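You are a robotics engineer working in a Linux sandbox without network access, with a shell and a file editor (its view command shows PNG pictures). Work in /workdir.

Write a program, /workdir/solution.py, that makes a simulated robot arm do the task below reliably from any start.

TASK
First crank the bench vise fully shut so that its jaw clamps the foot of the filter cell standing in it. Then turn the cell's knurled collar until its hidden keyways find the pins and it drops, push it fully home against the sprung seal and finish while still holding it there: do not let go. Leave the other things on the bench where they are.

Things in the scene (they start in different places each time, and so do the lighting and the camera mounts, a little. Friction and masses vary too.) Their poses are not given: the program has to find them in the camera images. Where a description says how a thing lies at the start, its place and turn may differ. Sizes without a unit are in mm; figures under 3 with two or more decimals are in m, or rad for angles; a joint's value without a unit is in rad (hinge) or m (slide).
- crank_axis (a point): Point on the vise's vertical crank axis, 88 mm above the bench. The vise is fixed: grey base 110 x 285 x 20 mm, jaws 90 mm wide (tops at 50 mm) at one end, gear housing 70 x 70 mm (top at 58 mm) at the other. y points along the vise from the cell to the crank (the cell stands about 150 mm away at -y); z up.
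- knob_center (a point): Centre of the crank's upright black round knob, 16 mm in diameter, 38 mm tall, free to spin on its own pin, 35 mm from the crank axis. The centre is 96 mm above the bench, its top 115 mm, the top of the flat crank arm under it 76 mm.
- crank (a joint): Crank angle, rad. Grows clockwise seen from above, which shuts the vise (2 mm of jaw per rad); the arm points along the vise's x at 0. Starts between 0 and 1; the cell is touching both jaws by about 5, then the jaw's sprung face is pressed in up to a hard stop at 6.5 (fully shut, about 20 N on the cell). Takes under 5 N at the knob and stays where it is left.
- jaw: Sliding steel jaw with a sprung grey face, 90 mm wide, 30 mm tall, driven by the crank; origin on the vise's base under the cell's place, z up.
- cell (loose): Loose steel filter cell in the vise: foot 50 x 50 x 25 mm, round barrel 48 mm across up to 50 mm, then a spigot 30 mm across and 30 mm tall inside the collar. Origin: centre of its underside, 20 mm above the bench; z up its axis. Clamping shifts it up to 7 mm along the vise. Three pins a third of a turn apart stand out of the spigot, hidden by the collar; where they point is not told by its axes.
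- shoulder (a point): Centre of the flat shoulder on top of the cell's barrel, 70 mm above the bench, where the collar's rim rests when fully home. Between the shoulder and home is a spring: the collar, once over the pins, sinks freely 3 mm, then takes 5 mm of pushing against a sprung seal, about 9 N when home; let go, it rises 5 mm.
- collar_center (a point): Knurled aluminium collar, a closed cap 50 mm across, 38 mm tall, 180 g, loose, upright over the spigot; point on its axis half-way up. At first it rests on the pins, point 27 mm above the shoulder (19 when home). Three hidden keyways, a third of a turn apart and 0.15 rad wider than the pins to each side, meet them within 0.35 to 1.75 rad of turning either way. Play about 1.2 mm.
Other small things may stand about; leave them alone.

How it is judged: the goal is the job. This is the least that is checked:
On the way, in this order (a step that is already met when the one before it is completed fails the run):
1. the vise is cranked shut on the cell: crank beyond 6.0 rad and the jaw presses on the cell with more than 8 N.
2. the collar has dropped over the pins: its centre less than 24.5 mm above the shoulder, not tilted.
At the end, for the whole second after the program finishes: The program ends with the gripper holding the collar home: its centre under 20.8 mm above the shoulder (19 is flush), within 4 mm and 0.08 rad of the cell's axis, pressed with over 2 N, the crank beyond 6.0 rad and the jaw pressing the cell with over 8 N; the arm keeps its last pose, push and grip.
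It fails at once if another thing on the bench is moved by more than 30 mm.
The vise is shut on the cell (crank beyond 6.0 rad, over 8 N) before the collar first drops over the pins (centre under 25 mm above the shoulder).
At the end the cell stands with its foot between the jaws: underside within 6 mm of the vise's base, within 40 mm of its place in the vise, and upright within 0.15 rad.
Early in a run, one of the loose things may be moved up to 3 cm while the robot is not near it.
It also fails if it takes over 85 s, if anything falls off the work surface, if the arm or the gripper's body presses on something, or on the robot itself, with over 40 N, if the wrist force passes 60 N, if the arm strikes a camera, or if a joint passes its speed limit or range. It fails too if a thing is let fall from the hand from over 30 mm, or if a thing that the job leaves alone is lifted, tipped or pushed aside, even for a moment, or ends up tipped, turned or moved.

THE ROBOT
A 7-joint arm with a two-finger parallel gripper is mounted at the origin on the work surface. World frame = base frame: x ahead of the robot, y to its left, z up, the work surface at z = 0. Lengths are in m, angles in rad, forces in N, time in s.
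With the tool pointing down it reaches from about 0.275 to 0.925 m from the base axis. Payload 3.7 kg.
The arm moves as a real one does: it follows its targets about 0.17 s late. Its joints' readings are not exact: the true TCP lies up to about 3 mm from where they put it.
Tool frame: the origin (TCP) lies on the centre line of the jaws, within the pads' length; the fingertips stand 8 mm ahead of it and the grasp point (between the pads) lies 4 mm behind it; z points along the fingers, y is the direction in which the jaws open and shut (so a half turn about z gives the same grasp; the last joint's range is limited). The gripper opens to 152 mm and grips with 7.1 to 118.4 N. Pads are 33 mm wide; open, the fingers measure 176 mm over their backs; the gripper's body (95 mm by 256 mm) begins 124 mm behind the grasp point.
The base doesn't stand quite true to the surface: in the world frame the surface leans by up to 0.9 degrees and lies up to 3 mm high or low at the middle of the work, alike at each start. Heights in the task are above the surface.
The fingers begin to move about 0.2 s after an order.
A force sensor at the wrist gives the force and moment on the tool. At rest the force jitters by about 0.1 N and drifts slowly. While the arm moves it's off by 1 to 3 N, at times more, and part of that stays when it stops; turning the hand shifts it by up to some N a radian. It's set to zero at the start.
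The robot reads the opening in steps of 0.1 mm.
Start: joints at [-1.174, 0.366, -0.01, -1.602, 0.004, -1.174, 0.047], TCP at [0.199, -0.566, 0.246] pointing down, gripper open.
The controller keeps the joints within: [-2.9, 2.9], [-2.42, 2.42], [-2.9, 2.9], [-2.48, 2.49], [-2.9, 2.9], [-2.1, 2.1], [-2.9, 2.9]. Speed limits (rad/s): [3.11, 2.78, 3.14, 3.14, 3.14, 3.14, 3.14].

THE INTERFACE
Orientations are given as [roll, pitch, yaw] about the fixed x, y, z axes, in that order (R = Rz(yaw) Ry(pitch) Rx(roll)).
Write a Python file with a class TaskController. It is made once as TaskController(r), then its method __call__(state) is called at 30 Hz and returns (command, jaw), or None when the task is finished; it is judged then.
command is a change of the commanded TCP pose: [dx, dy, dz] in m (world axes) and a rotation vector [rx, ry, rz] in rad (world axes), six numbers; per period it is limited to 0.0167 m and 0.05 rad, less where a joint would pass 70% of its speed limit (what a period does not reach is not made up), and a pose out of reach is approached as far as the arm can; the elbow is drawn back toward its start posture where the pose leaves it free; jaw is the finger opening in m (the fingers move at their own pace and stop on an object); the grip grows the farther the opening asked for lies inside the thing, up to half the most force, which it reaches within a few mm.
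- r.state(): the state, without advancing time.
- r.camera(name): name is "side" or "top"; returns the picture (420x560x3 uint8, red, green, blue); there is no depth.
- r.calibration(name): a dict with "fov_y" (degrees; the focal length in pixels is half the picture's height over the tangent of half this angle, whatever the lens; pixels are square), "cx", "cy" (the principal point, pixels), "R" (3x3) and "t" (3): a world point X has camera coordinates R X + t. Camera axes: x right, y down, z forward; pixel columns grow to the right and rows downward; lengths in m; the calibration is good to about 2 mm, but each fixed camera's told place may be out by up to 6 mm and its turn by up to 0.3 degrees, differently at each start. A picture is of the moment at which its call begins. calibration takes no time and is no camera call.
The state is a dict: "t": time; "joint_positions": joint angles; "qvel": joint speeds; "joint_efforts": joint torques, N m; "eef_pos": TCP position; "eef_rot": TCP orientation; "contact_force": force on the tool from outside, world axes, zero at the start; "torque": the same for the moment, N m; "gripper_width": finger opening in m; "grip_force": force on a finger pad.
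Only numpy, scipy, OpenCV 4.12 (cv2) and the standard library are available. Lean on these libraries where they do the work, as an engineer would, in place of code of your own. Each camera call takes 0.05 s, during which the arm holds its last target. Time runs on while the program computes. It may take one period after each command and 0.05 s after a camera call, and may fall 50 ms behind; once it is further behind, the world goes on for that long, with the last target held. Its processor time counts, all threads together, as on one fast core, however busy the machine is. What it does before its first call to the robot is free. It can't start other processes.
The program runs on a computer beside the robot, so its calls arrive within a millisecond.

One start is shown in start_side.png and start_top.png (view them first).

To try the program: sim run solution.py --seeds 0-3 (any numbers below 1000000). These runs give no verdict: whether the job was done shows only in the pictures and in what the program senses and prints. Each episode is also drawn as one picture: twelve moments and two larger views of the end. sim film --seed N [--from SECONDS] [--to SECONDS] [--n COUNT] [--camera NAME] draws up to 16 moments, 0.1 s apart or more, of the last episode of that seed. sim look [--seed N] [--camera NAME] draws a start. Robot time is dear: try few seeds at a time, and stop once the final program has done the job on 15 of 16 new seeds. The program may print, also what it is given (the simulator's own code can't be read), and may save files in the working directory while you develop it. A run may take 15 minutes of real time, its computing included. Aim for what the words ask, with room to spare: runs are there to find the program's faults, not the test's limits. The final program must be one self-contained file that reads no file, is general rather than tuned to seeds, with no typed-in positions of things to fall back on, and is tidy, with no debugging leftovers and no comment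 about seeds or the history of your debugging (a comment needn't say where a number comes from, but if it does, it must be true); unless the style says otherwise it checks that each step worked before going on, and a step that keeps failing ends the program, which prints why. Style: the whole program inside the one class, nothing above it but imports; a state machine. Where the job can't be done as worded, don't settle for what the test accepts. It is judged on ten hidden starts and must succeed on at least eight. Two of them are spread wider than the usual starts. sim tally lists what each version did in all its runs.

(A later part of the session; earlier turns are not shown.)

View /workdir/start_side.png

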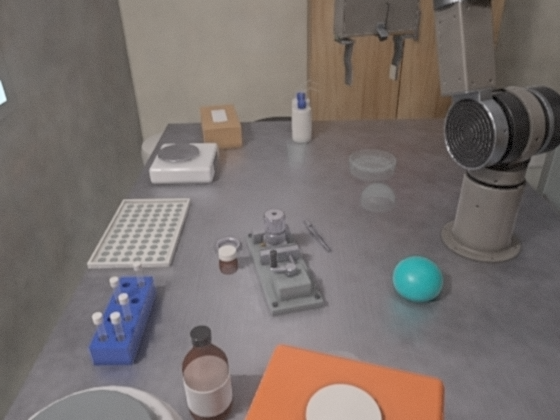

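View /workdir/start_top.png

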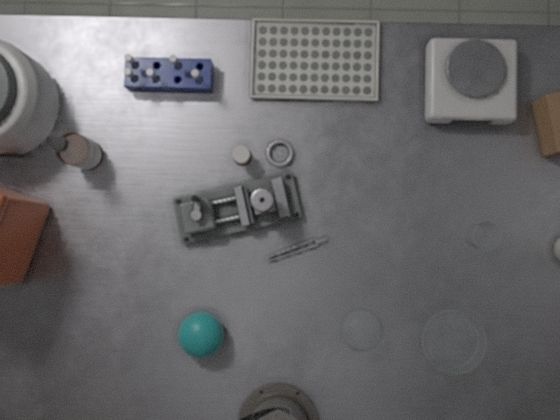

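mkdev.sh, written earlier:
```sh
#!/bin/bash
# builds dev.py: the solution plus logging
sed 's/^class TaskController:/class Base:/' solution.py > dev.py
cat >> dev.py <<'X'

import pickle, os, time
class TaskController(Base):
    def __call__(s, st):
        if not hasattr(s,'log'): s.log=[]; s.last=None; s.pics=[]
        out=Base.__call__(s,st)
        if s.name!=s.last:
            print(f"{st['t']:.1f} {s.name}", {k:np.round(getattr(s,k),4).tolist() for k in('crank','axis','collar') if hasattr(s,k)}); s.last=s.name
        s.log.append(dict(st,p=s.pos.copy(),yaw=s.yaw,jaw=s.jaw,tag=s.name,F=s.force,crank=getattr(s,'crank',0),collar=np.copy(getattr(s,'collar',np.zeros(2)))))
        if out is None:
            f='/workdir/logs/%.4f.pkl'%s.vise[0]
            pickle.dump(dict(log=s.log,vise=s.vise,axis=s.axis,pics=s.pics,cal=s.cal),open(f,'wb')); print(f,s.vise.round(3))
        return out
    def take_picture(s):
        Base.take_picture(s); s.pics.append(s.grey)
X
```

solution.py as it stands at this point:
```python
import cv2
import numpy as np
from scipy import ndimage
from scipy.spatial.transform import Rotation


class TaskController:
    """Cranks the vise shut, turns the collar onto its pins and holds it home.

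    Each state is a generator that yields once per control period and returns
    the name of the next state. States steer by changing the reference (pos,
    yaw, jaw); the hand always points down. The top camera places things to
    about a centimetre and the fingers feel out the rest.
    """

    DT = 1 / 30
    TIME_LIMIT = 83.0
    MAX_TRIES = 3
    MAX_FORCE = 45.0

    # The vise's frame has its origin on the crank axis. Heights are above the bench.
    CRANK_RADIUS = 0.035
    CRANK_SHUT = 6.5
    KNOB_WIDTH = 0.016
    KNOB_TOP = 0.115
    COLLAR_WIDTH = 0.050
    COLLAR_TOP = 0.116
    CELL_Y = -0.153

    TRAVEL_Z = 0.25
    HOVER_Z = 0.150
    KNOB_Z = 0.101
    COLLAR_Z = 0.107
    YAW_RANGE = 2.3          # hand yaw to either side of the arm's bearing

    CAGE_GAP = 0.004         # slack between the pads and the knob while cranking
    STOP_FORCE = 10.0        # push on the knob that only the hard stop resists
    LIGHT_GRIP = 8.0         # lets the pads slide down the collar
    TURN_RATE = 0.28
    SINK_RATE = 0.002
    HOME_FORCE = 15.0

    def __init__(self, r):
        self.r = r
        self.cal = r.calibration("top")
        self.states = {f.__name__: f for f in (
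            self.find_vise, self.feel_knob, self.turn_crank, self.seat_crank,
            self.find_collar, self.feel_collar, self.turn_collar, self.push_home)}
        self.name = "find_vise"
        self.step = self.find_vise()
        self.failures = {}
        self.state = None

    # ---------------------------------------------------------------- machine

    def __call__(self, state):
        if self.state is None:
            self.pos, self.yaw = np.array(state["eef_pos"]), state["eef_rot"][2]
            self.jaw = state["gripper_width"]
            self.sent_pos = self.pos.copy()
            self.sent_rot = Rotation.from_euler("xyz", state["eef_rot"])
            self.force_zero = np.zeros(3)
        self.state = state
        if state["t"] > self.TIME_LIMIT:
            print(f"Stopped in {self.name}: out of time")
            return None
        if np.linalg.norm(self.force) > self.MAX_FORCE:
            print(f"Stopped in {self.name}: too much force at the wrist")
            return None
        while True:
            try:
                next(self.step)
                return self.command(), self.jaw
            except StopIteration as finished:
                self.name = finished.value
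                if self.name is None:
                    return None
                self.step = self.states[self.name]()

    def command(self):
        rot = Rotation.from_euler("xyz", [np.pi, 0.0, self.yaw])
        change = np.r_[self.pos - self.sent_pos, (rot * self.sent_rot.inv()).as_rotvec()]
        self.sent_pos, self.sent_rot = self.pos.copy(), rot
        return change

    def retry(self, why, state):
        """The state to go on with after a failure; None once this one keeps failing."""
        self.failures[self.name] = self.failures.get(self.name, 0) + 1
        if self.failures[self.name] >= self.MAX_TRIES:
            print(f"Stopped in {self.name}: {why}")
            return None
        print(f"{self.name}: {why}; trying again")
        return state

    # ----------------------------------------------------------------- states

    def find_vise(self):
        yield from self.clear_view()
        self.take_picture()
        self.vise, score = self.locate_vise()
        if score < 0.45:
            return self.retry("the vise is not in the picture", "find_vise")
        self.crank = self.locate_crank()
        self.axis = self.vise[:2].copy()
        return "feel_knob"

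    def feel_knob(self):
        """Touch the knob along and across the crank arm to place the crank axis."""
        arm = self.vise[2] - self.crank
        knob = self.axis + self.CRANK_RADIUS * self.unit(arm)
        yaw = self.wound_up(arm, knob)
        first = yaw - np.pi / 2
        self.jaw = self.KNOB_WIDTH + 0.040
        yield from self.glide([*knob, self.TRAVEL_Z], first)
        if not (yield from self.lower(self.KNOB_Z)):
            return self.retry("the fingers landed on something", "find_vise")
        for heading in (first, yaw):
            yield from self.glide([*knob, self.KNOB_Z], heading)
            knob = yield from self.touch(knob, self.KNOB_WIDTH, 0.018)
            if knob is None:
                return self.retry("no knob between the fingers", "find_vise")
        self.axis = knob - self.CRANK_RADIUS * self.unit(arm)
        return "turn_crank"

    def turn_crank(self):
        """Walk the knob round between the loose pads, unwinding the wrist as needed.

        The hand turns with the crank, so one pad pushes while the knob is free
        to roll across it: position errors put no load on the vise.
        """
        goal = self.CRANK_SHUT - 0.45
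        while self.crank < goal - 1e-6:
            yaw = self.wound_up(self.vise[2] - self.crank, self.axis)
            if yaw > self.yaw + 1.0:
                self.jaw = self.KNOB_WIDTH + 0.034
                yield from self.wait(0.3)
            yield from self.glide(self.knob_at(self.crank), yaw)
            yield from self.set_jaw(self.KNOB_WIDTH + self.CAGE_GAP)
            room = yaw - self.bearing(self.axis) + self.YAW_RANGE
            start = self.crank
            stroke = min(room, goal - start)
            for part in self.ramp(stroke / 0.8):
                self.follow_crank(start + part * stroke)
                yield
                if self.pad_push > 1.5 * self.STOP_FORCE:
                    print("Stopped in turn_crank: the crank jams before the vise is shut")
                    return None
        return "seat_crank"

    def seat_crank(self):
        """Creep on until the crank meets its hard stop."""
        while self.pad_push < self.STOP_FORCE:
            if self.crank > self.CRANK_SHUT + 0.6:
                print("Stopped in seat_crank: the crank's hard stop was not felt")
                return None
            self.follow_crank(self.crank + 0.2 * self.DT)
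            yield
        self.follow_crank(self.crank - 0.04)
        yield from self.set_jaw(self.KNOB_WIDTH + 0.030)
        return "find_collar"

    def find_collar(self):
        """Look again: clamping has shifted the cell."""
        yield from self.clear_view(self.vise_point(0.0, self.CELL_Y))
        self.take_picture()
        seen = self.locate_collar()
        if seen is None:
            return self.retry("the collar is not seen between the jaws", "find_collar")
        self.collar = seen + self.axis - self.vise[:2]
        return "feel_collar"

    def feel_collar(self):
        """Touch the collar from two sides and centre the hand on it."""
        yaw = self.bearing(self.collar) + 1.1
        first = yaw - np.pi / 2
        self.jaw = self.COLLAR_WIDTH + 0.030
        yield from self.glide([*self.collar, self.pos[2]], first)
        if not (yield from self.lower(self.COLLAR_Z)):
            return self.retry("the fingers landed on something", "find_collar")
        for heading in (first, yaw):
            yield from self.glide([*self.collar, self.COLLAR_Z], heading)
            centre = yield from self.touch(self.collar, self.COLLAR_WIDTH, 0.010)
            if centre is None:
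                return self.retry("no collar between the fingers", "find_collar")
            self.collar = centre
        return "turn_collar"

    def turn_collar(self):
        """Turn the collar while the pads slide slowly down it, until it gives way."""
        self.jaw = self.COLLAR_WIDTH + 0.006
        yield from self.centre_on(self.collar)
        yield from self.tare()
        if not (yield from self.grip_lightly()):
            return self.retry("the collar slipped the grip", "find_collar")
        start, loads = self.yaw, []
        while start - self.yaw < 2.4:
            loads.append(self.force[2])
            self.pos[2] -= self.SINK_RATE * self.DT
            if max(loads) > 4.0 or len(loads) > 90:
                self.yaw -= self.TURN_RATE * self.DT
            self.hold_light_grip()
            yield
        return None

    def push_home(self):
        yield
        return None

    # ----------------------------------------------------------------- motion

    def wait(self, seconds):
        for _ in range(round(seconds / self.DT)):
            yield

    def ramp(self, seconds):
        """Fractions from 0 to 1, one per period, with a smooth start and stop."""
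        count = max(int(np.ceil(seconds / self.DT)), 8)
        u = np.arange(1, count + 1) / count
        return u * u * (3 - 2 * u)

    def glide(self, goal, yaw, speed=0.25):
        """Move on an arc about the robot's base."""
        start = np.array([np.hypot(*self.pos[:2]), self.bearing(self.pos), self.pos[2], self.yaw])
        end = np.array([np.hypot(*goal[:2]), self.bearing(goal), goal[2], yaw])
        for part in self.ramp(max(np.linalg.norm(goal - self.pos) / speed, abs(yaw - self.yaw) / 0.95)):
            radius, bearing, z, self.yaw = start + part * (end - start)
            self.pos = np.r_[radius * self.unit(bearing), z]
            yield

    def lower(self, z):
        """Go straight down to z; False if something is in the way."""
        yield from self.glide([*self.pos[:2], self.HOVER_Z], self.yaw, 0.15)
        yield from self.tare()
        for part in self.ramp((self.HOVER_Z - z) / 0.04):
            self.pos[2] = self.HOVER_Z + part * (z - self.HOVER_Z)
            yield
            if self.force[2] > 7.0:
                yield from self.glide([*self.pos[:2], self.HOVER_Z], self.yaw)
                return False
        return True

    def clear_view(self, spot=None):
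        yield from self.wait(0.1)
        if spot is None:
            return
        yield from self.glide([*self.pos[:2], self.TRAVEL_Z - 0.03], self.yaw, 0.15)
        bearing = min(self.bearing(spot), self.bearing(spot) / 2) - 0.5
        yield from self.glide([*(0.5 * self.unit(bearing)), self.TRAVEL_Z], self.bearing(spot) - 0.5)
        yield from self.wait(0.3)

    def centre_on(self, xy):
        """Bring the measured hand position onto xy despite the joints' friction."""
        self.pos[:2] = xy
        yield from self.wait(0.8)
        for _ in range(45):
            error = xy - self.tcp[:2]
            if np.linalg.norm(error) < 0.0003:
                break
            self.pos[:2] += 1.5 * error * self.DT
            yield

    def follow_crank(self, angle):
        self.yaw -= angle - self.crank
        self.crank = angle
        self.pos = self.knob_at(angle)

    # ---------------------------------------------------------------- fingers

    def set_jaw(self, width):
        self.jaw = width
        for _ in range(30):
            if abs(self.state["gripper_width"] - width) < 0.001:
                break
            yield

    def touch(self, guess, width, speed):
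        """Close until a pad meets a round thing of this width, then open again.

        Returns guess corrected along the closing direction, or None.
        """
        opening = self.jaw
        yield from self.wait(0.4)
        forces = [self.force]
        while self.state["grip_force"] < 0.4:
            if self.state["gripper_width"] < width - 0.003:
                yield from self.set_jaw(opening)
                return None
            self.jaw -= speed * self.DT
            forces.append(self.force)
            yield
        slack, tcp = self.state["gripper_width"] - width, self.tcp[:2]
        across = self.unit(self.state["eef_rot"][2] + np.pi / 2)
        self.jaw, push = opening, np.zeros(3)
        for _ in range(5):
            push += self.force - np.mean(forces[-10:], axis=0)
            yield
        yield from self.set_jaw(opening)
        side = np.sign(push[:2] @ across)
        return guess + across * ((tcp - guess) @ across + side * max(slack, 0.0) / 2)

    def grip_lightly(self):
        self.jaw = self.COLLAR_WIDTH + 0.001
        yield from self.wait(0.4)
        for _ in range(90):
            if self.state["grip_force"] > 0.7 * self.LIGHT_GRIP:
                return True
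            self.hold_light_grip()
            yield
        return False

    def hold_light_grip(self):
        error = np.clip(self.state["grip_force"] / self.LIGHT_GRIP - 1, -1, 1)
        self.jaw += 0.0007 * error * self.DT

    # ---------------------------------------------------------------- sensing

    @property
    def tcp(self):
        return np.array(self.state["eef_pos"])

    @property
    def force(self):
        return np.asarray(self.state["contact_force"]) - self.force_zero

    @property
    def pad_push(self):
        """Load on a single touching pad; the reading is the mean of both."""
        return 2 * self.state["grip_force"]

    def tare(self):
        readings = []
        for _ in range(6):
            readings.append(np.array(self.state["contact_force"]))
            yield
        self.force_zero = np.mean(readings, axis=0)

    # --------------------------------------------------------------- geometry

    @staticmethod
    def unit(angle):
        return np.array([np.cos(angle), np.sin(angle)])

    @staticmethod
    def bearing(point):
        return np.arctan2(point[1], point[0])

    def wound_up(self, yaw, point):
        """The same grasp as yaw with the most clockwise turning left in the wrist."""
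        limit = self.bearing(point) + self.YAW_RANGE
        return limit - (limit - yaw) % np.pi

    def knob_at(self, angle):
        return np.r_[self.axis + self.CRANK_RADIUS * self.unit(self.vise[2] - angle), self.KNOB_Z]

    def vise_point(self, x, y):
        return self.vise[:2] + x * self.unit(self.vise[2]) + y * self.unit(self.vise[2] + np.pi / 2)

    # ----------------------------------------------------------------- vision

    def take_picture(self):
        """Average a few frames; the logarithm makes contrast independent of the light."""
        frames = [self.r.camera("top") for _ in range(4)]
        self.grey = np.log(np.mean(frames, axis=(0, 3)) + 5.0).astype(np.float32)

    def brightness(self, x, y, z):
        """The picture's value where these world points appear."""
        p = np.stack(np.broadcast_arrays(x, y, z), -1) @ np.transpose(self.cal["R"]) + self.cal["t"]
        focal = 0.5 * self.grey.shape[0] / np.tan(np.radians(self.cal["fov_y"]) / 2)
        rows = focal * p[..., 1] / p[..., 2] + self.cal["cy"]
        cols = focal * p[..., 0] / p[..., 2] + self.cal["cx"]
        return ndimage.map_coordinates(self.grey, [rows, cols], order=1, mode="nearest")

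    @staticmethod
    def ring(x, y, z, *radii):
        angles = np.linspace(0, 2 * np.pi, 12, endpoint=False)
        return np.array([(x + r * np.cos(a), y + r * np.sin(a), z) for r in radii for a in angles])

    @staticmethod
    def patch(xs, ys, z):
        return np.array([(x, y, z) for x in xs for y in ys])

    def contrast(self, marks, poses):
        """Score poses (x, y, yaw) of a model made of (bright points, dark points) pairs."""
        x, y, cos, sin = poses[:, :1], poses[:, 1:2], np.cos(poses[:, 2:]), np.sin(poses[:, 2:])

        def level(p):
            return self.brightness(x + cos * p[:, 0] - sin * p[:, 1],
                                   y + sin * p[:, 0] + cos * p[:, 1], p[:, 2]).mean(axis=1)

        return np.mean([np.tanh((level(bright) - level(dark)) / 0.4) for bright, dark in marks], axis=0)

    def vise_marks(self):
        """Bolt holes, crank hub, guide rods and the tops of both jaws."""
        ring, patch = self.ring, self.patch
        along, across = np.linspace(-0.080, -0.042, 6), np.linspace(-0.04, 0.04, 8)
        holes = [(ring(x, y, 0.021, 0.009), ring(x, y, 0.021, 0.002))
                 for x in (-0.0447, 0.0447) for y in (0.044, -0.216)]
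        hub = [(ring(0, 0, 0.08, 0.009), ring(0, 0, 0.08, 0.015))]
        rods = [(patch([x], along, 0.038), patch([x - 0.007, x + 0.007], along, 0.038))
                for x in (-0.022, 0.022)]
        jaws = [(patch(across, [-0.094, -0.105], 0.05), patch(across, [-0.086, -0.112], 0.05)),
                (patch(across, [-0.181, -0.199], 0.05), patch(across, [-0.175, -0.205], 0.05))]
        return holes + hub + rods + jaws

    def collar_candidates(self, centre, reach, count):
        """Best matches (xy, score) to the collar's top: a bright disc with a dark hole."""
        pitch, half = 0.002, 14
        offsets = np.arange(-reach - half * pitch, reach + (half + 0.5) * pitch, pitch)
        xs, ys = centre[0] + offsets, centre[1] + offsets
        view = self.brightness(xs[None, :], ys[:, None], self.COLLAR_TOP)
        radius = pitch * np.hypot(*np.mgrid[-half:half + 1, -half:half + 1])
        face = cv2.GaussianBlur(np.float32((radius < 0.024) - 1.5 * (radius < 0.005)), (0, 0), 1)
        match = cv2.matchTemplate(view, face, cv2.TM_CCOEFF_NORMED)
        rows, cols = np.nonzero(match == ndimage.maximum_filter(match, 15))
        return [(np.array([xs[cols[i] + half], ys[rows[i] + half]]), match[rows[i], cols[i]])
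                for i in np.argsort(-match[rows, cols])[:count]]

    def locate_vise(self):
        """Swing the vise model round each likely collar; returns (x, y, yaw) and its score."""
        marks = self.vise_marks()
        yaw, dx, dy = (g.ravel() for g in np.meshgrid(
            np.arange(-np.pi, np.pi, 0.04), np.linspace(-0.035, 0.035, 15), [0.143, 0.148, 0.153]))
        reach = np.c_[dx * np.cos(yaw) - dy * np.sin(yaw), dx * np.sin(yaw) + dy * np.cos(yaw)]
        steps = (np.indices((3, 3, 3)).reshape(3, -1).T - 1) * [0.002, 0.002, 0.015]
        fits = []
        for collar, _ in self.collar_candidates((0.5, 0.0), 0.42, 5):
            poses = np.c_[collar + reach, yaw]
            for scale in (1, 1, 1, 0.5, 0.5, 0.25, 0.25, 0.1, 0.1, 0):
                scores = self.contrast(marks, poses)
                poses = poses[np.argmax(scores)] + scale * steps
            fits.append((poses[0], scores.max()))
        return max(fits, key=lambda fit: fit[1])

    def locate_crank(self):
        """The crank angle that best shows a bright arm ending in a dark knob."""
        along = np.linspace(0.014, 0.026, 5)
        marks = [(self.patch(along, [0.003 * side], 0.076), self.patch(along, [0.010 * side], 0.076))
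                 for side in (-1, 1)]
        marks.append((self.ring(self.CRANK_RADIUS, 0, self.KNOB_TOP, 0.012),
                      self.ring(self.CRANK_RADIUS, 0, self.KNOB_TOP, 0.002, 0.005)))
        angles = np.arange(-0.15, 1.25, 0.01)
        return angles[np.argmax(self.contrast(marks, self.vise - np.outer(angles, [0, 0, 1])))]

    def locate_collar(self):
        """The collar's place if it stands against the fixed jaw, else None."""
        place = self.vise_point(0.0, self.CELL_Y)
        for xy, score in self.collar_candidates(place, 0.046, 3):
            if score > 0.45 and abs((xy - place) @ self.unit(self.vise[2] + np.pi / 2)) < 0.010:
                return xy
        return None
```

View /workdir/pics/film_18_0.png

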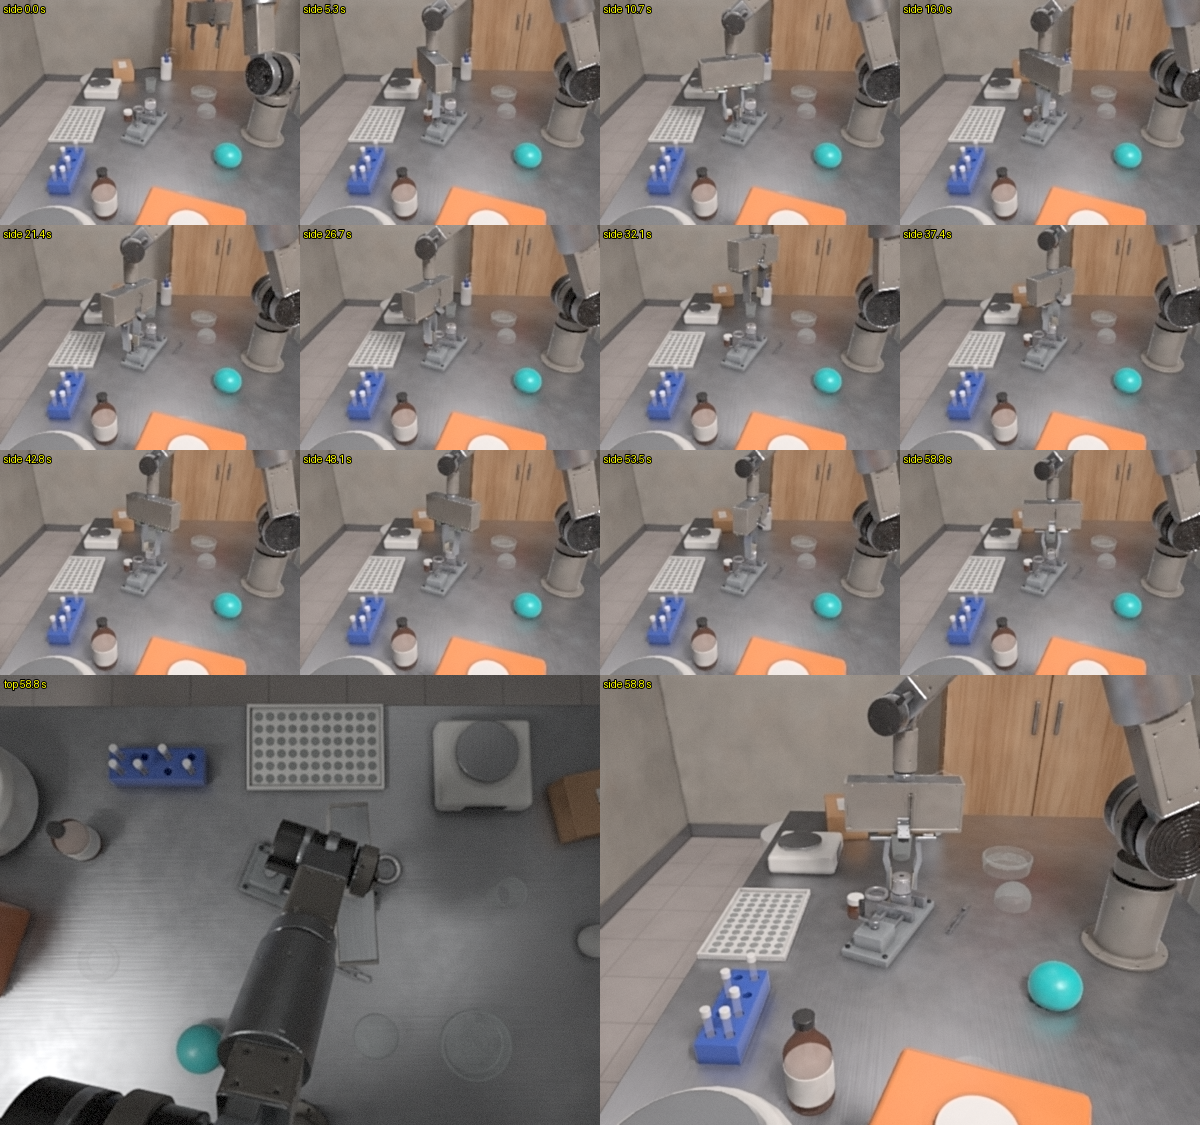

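```bash
cd /workdir; python3 - <<'E'
s=open('solution.py').read()
def rep(a,b):
    global s
    assert s.count(a)==1,a
    s=s.replace(a,b)
def between(a,b,new):
    global s
    i=s.index(a);j=s.index(b,i);s=s[:i]+new+s[j:]
between("    LIGHT_GRIP =","    def __init__",'''    LIGHT_GRIP = 8.0         # turns the collar, but slips before anything is overloaded
    FIRM_GRIP = 25.0
    GRIP_STIFFNESS = 20e3    # grip gained per metre of opening asked for inside the collar
    TURN_RATE = 0.28
    TURN_LOAD = 4.0          # the collar is only turned while pressed on the pins this hard
    KEYWAY_TORQUE = 0.25     # only a pin against a keyway's wall resists this much
    SINK_RATE = 0.002
    HOME_FORCE = 16.0

''')
rep("        self.state = None\n\n","        self.state = None\n        self.vise = None\n        self.crank_window = (-0.15, 1.15)\n\n")
rep('''        yield from self.clear_view()
        self.take_picture()
        self.vise, score = self.locate_vise()
        if score < 0.45:
            return self.retry("the vise is not in the picture", "find_vise")
        self.crank = self.locate_crank()
        self.axis = self.vise[:2].copy()
''','''        if self.vise is not None:
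            yield from self.clear_view()
        self.take_picture()
        vise, score = self.locate_vise()
        if score < 0.45:
            yield from self.wait(1.0)
            return self.retry("the vise is not in the picture", "find_vise")
        self.vise, self.axis = vise, vise[:2]
        self.crank = self.locate_crank()
        self.crank_window = (self.crank - 0.6, self.crank + 0.6)
''')
rep("angles = np.arange(-0.15, 1.25, 0.01)","angles = np.arange(*self.crank_window, 0.01)")
between("            start = self.crank\n","    def find_collar",'''            start = felt = self.crank
            stroke = min(room, goal - start)
            for part in self.ramp(stroke / 0.8):
                self.follow_crank(start + part * stroke)
                yield
                if self.pad_push > 0.3:
                    felt = self.crank
                if self.crank - felt > 0.7:
                    return self.refind_crank("the knob left the fingers")
                if self.pad_push > 1.5 * self.STOP_FORCE:
                    return self.refind_crank("the crank jams before the vise is shut")
        return "seat_crank"

    def seat_crank(self):
        """Creep on until the crank meets its hard stop."""
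        while self.pad_push < self.STOP_FORCE:
            if self.crank > self.CRANK_SHUT + 0.6:
                return self.refind_crank("the hard stop was not felt")
            self.follow_crank(self.crank + 0.2 * self.DT)
            yield
        if self.crank < self.CRANK_SHUT - 0.3:
            return self.refind_crank("the crank stopped short")
        self.follow_crank(self.crank - 0.04)
        return "find_collar"

    def refind_crank(self, why):
        self.crank_window = (self.crank - 1.6, min(self.crank + 0.3, self.CRANK_SHUT + 0.1))
        return self.retry(why, "find_vise")

''')
rep("yield from self.clear_view(self.vise_point(0.0, self.CELL_Y))","yield from self.clear_view()")
rep("self.jaw = self.COLLAR_WIDTH + 0.030","self.jaw = self.COLLAR_WIDTH + 0.024")
between("    def turn_collar","    # ----------------------------------------------------------------- motion",'''    def turn_collar(self):
        """Press the collar lightly on the pins and turn it until it gives way."""
        self.jaw = self.COLLAR_WIDTH + 0.006
        yield from self.centre_on(self.collar)
        yield from self.tare()
        yield from self.set_jaw(self.COLLAR_WIDTH - 0.001)
        yield from self.wait(0.3)
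        if not (yield from self.grip(self.LIGHT_GRIP)):
            return self.retry("the collar is not in the grip", "find_collar")
        start_yaw = self.yaw
        self.grip_z = resting_z = self.tcp[2]
        deadline = self.state["t"] + 14.0
        while start_yaw - self.yaw < 2.4 and self.state["t"] < deadline:
            load = self.force[2]
            if self.twist > self.KEYWAY_TORQUE:
                yield from self.glide(self.pos, self.yaw + 0.12)
                return "push_home"
            if load > self.TURN_LOAD:
                self.yaw -= self.TURN_RATE * self.DT
                resting_z = self.tcp[2]
            elif resting_z - self.tcp[2] > 0.002:
                return "push_home"
            if load < 2 * self.TURN_LOAD:
                self.pos[2] -= self.SINK_RATE * self.DT
            self.trim_grip(self.LIGHT_GRIP)
            yield
        return self.retry("the collar did not drop", "find_collar")

    def push_home(self):
        """Push through the seal's spring until the shoulder takes a steady load."""
        steady, deadline = 0.0, self.state["t"] + 12.0
        while steady < 1.5:
            if self.state["t"] > deadline:
                return self.retry("the collar does not seat", "find_collar")
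            error = self.HOME_FORCE - self.force[2]
            self.pos[2] -= self.SINK_RATE * np.clip(error / 10.0, -1, 1) * self.DT
            self.trim_grip(self.FIRM_GRIP)
            steady = steady + self.DT if -8.0 < error < 3.0 else 0.0
            yield
        travel = self.grip_z - self.tcp[2]
        if travel < 0.003 or self.state["grip_force"] < self.FIRM_GRIP / 2:
            return self.retry("the collar did not go down with the hand", "find_collar")
        print(f"Holding the collar home: {1000 * travel:.1f} mm down, {self.force[2]:.0f} N")
        return None

''')
between("    def clear_view","    def centre_on",'''    def clear_view(self):
        """Let go, rise and swing aside so that the top camera sees the whole vise."""
        yield from self.set_jaw(self.state["gripper_width"] + 0.025)
        yield from self.glide([*self.pos[:2], self.TRAVEL_Z - 0.03], self.yaw, 0.15)
        cell = self.bearing(self.vise_point(0.0, self.CELL_Y))
        bearing = min(cell, cell / 2) - 0.5
        yield from self.glide([*(0.5 * self.unit(bearing)), self.TRAVEL_Z], cell - 0.5)
        yield from self.wait(0.3)

''')
between("    def grip_lightly","    # ---------------------------------------------------------------- sensing",'''    def grip(self, force):
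        for _ in range(60):
            if abs(self.state["grip_force"] - force) < 0.25 * force:
                return True
            self.trim_grip(force)
            yield
        return False

    def trim_grip(self, force):
        self.jaw += 1.5 * (self.state["grip_force"] - force) / self.GRIP_STIFFNESS * self.DT

''')
between("    def tare","    # --------------------------------------------------------------- geometry",'''    @property
    def twist(self):
        """Moment resisting a clockwise turn of the hand."""
        return self.state["torque"][2] - self.twist_zero

    def tare(self):
        readings = []
        for _ in range(6):
            readings.append([*self.state["contact_force"], self.state["torque"][2]])
            yield
        mean = np.mean(readings, axis=0)
        self.force_zero, self.twist_zero = mean[:3], mean[3]

''')
open('solution.py','w').write(s)
E
./mkdev.sh; sim run dev.py --seeds 0-2
```

```text
seed 0: ran (54.54 s, 0.34 s of it while the program computed)
  peaks (forces smoothed over 0.04 s; joint_speed as a share of its limit): {'wrist_N': 34.87, 'joint_speed': 0.4}
  printed:
    0.0 feel_knob {'crank': 0.78, 'axis': [0.569, 0.0352]}
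    13.1 turn_crank {'crank': 0.78, 'axis': [0.5625, 0.034]}
    24.6 seat_crank {'crank': 6.0567, 'axis': [0.5625, 0.034]}
    27.5 find_collar {'crank': 6.5967, 'axis': [0.5625, 0.034]}
    30.7 feel_collar {'crank': 6.5967, 'axis': [0.5625, 0.034], 'collar': [0.5081, -0.1074]}
    42.8 turn_collar {'crank': 6.5967, 'axis': [0.5625, 0.034], 'collar': [0.5084, -0.1081]}
    51.1 push_home {'crank': 6.5967, 'axis': [0.5625, 0.034], 'collar': [0.5084, -0.1081]}
    Holding the collar home: 11.0 mm down, 15 N
    53.2 None {'crank': 6.5967, 'axis': [0.5625, 0.034], 'collar': [0.5084, -0.1081]}
    /workdir/logs/0.5690.pkl [ 0.569  0.035 -0.391]
seed 1: ran (62.45 s, 0.32 s of it while the program computed)
  peaks (forces smoothed over 0.04 s; joint_speed as a share of its limit): {'wrist_N': 17.29, 'joint_speed': 0.41}
  printed:
    0.0 feel_knob {'crank': 0.33, 'axis': [0.5015, 0.0889]}
    12.9 turn_crank {'crank': 0.33, 'axis': [0.5045, 0.0803]}
    29.1 seat_crank {'crank': 6.0567, 'axis': [0.5045, 0.0803]}
    32.1 find_collar {'crank': 6.63, 'axis': [0.5045, 0.0803]}
    35.2 feel_collar {'crank': 6.63, 'axis': [0.5045, 0.0803], 'collar': [0.5321, -0.0698]}
    47.4 turn_collar {'crank': 6.63, 'axis': [0.5045, 0.0803], 'collar': [0.5324, -0.0705]}
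    59.1 push_home {'crank': 6.63, 'axis': [0.5045, 0.0803], 'collar': [0.5324, -0.0705]}
    Holding the collar home: 11.3 mm down, 16 N
    61.1 None {'crank': 6.63, 'axis': [0.5045, 0.0803], 'collar': [0.5324, -0.0705]}
    /workdir/logs/0.5015.pkl [0.502 0.089 0.195]
seed 2: ran (59.94 s, 0.38 s of it while the program computed)
  peaks (forces smoothed over 0.04 s; joint_speed as a share of its limit): {'wrist_N': 32.19, 'joint_speed': 0.42}
  printed:
    0.0 feel_knob {'crank': 0.57, 'axis': [0.5835, 0.1122]}
    13.1 turn_crank {'crank': 0.57, 'axis': [0.5757, 0.1106]}
    28.2 seat_crank {'crank': 6.0567, 'axis': [0.5757, 0.1106]}
    31.2 find_collar {'crank': 6.6167, 'axis': [0.5757, 0.1106]}
    34.4 feel_collar {'crank': 6.6167, 'axis': [0.5757, 0.1106], 'collar': [0.5631, -0.0397]}
    46.5 turn_collar {'crank': 6.6167, 'axis': [0.5757, 0.1106], 'collar': [0.5633, -0.0412]}
    56.5 push_home {'crank': 6.6167, 'axis': [0.5757, 0.1106], 'collar': [0.5633, -0.0412]}
    Holding the collar home: 10.7 mm down, 16 N
    58.6 None {'crank': 6.6167, 'axis': [0.5757, 0.1106], 'collar': [0.5633, -0.0412]}
    /workdir/logs/0.5835.pkl [ 0.584  0.112 -0.096]
seed 0 drawn, picture: /workdir/pics/film_21_0.png
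seed 1 drawn, picture: /workdir/pics/film_21_1.png
seed 2 drawn, picture: /workdir/pics/film_21_2.png
3 run
```

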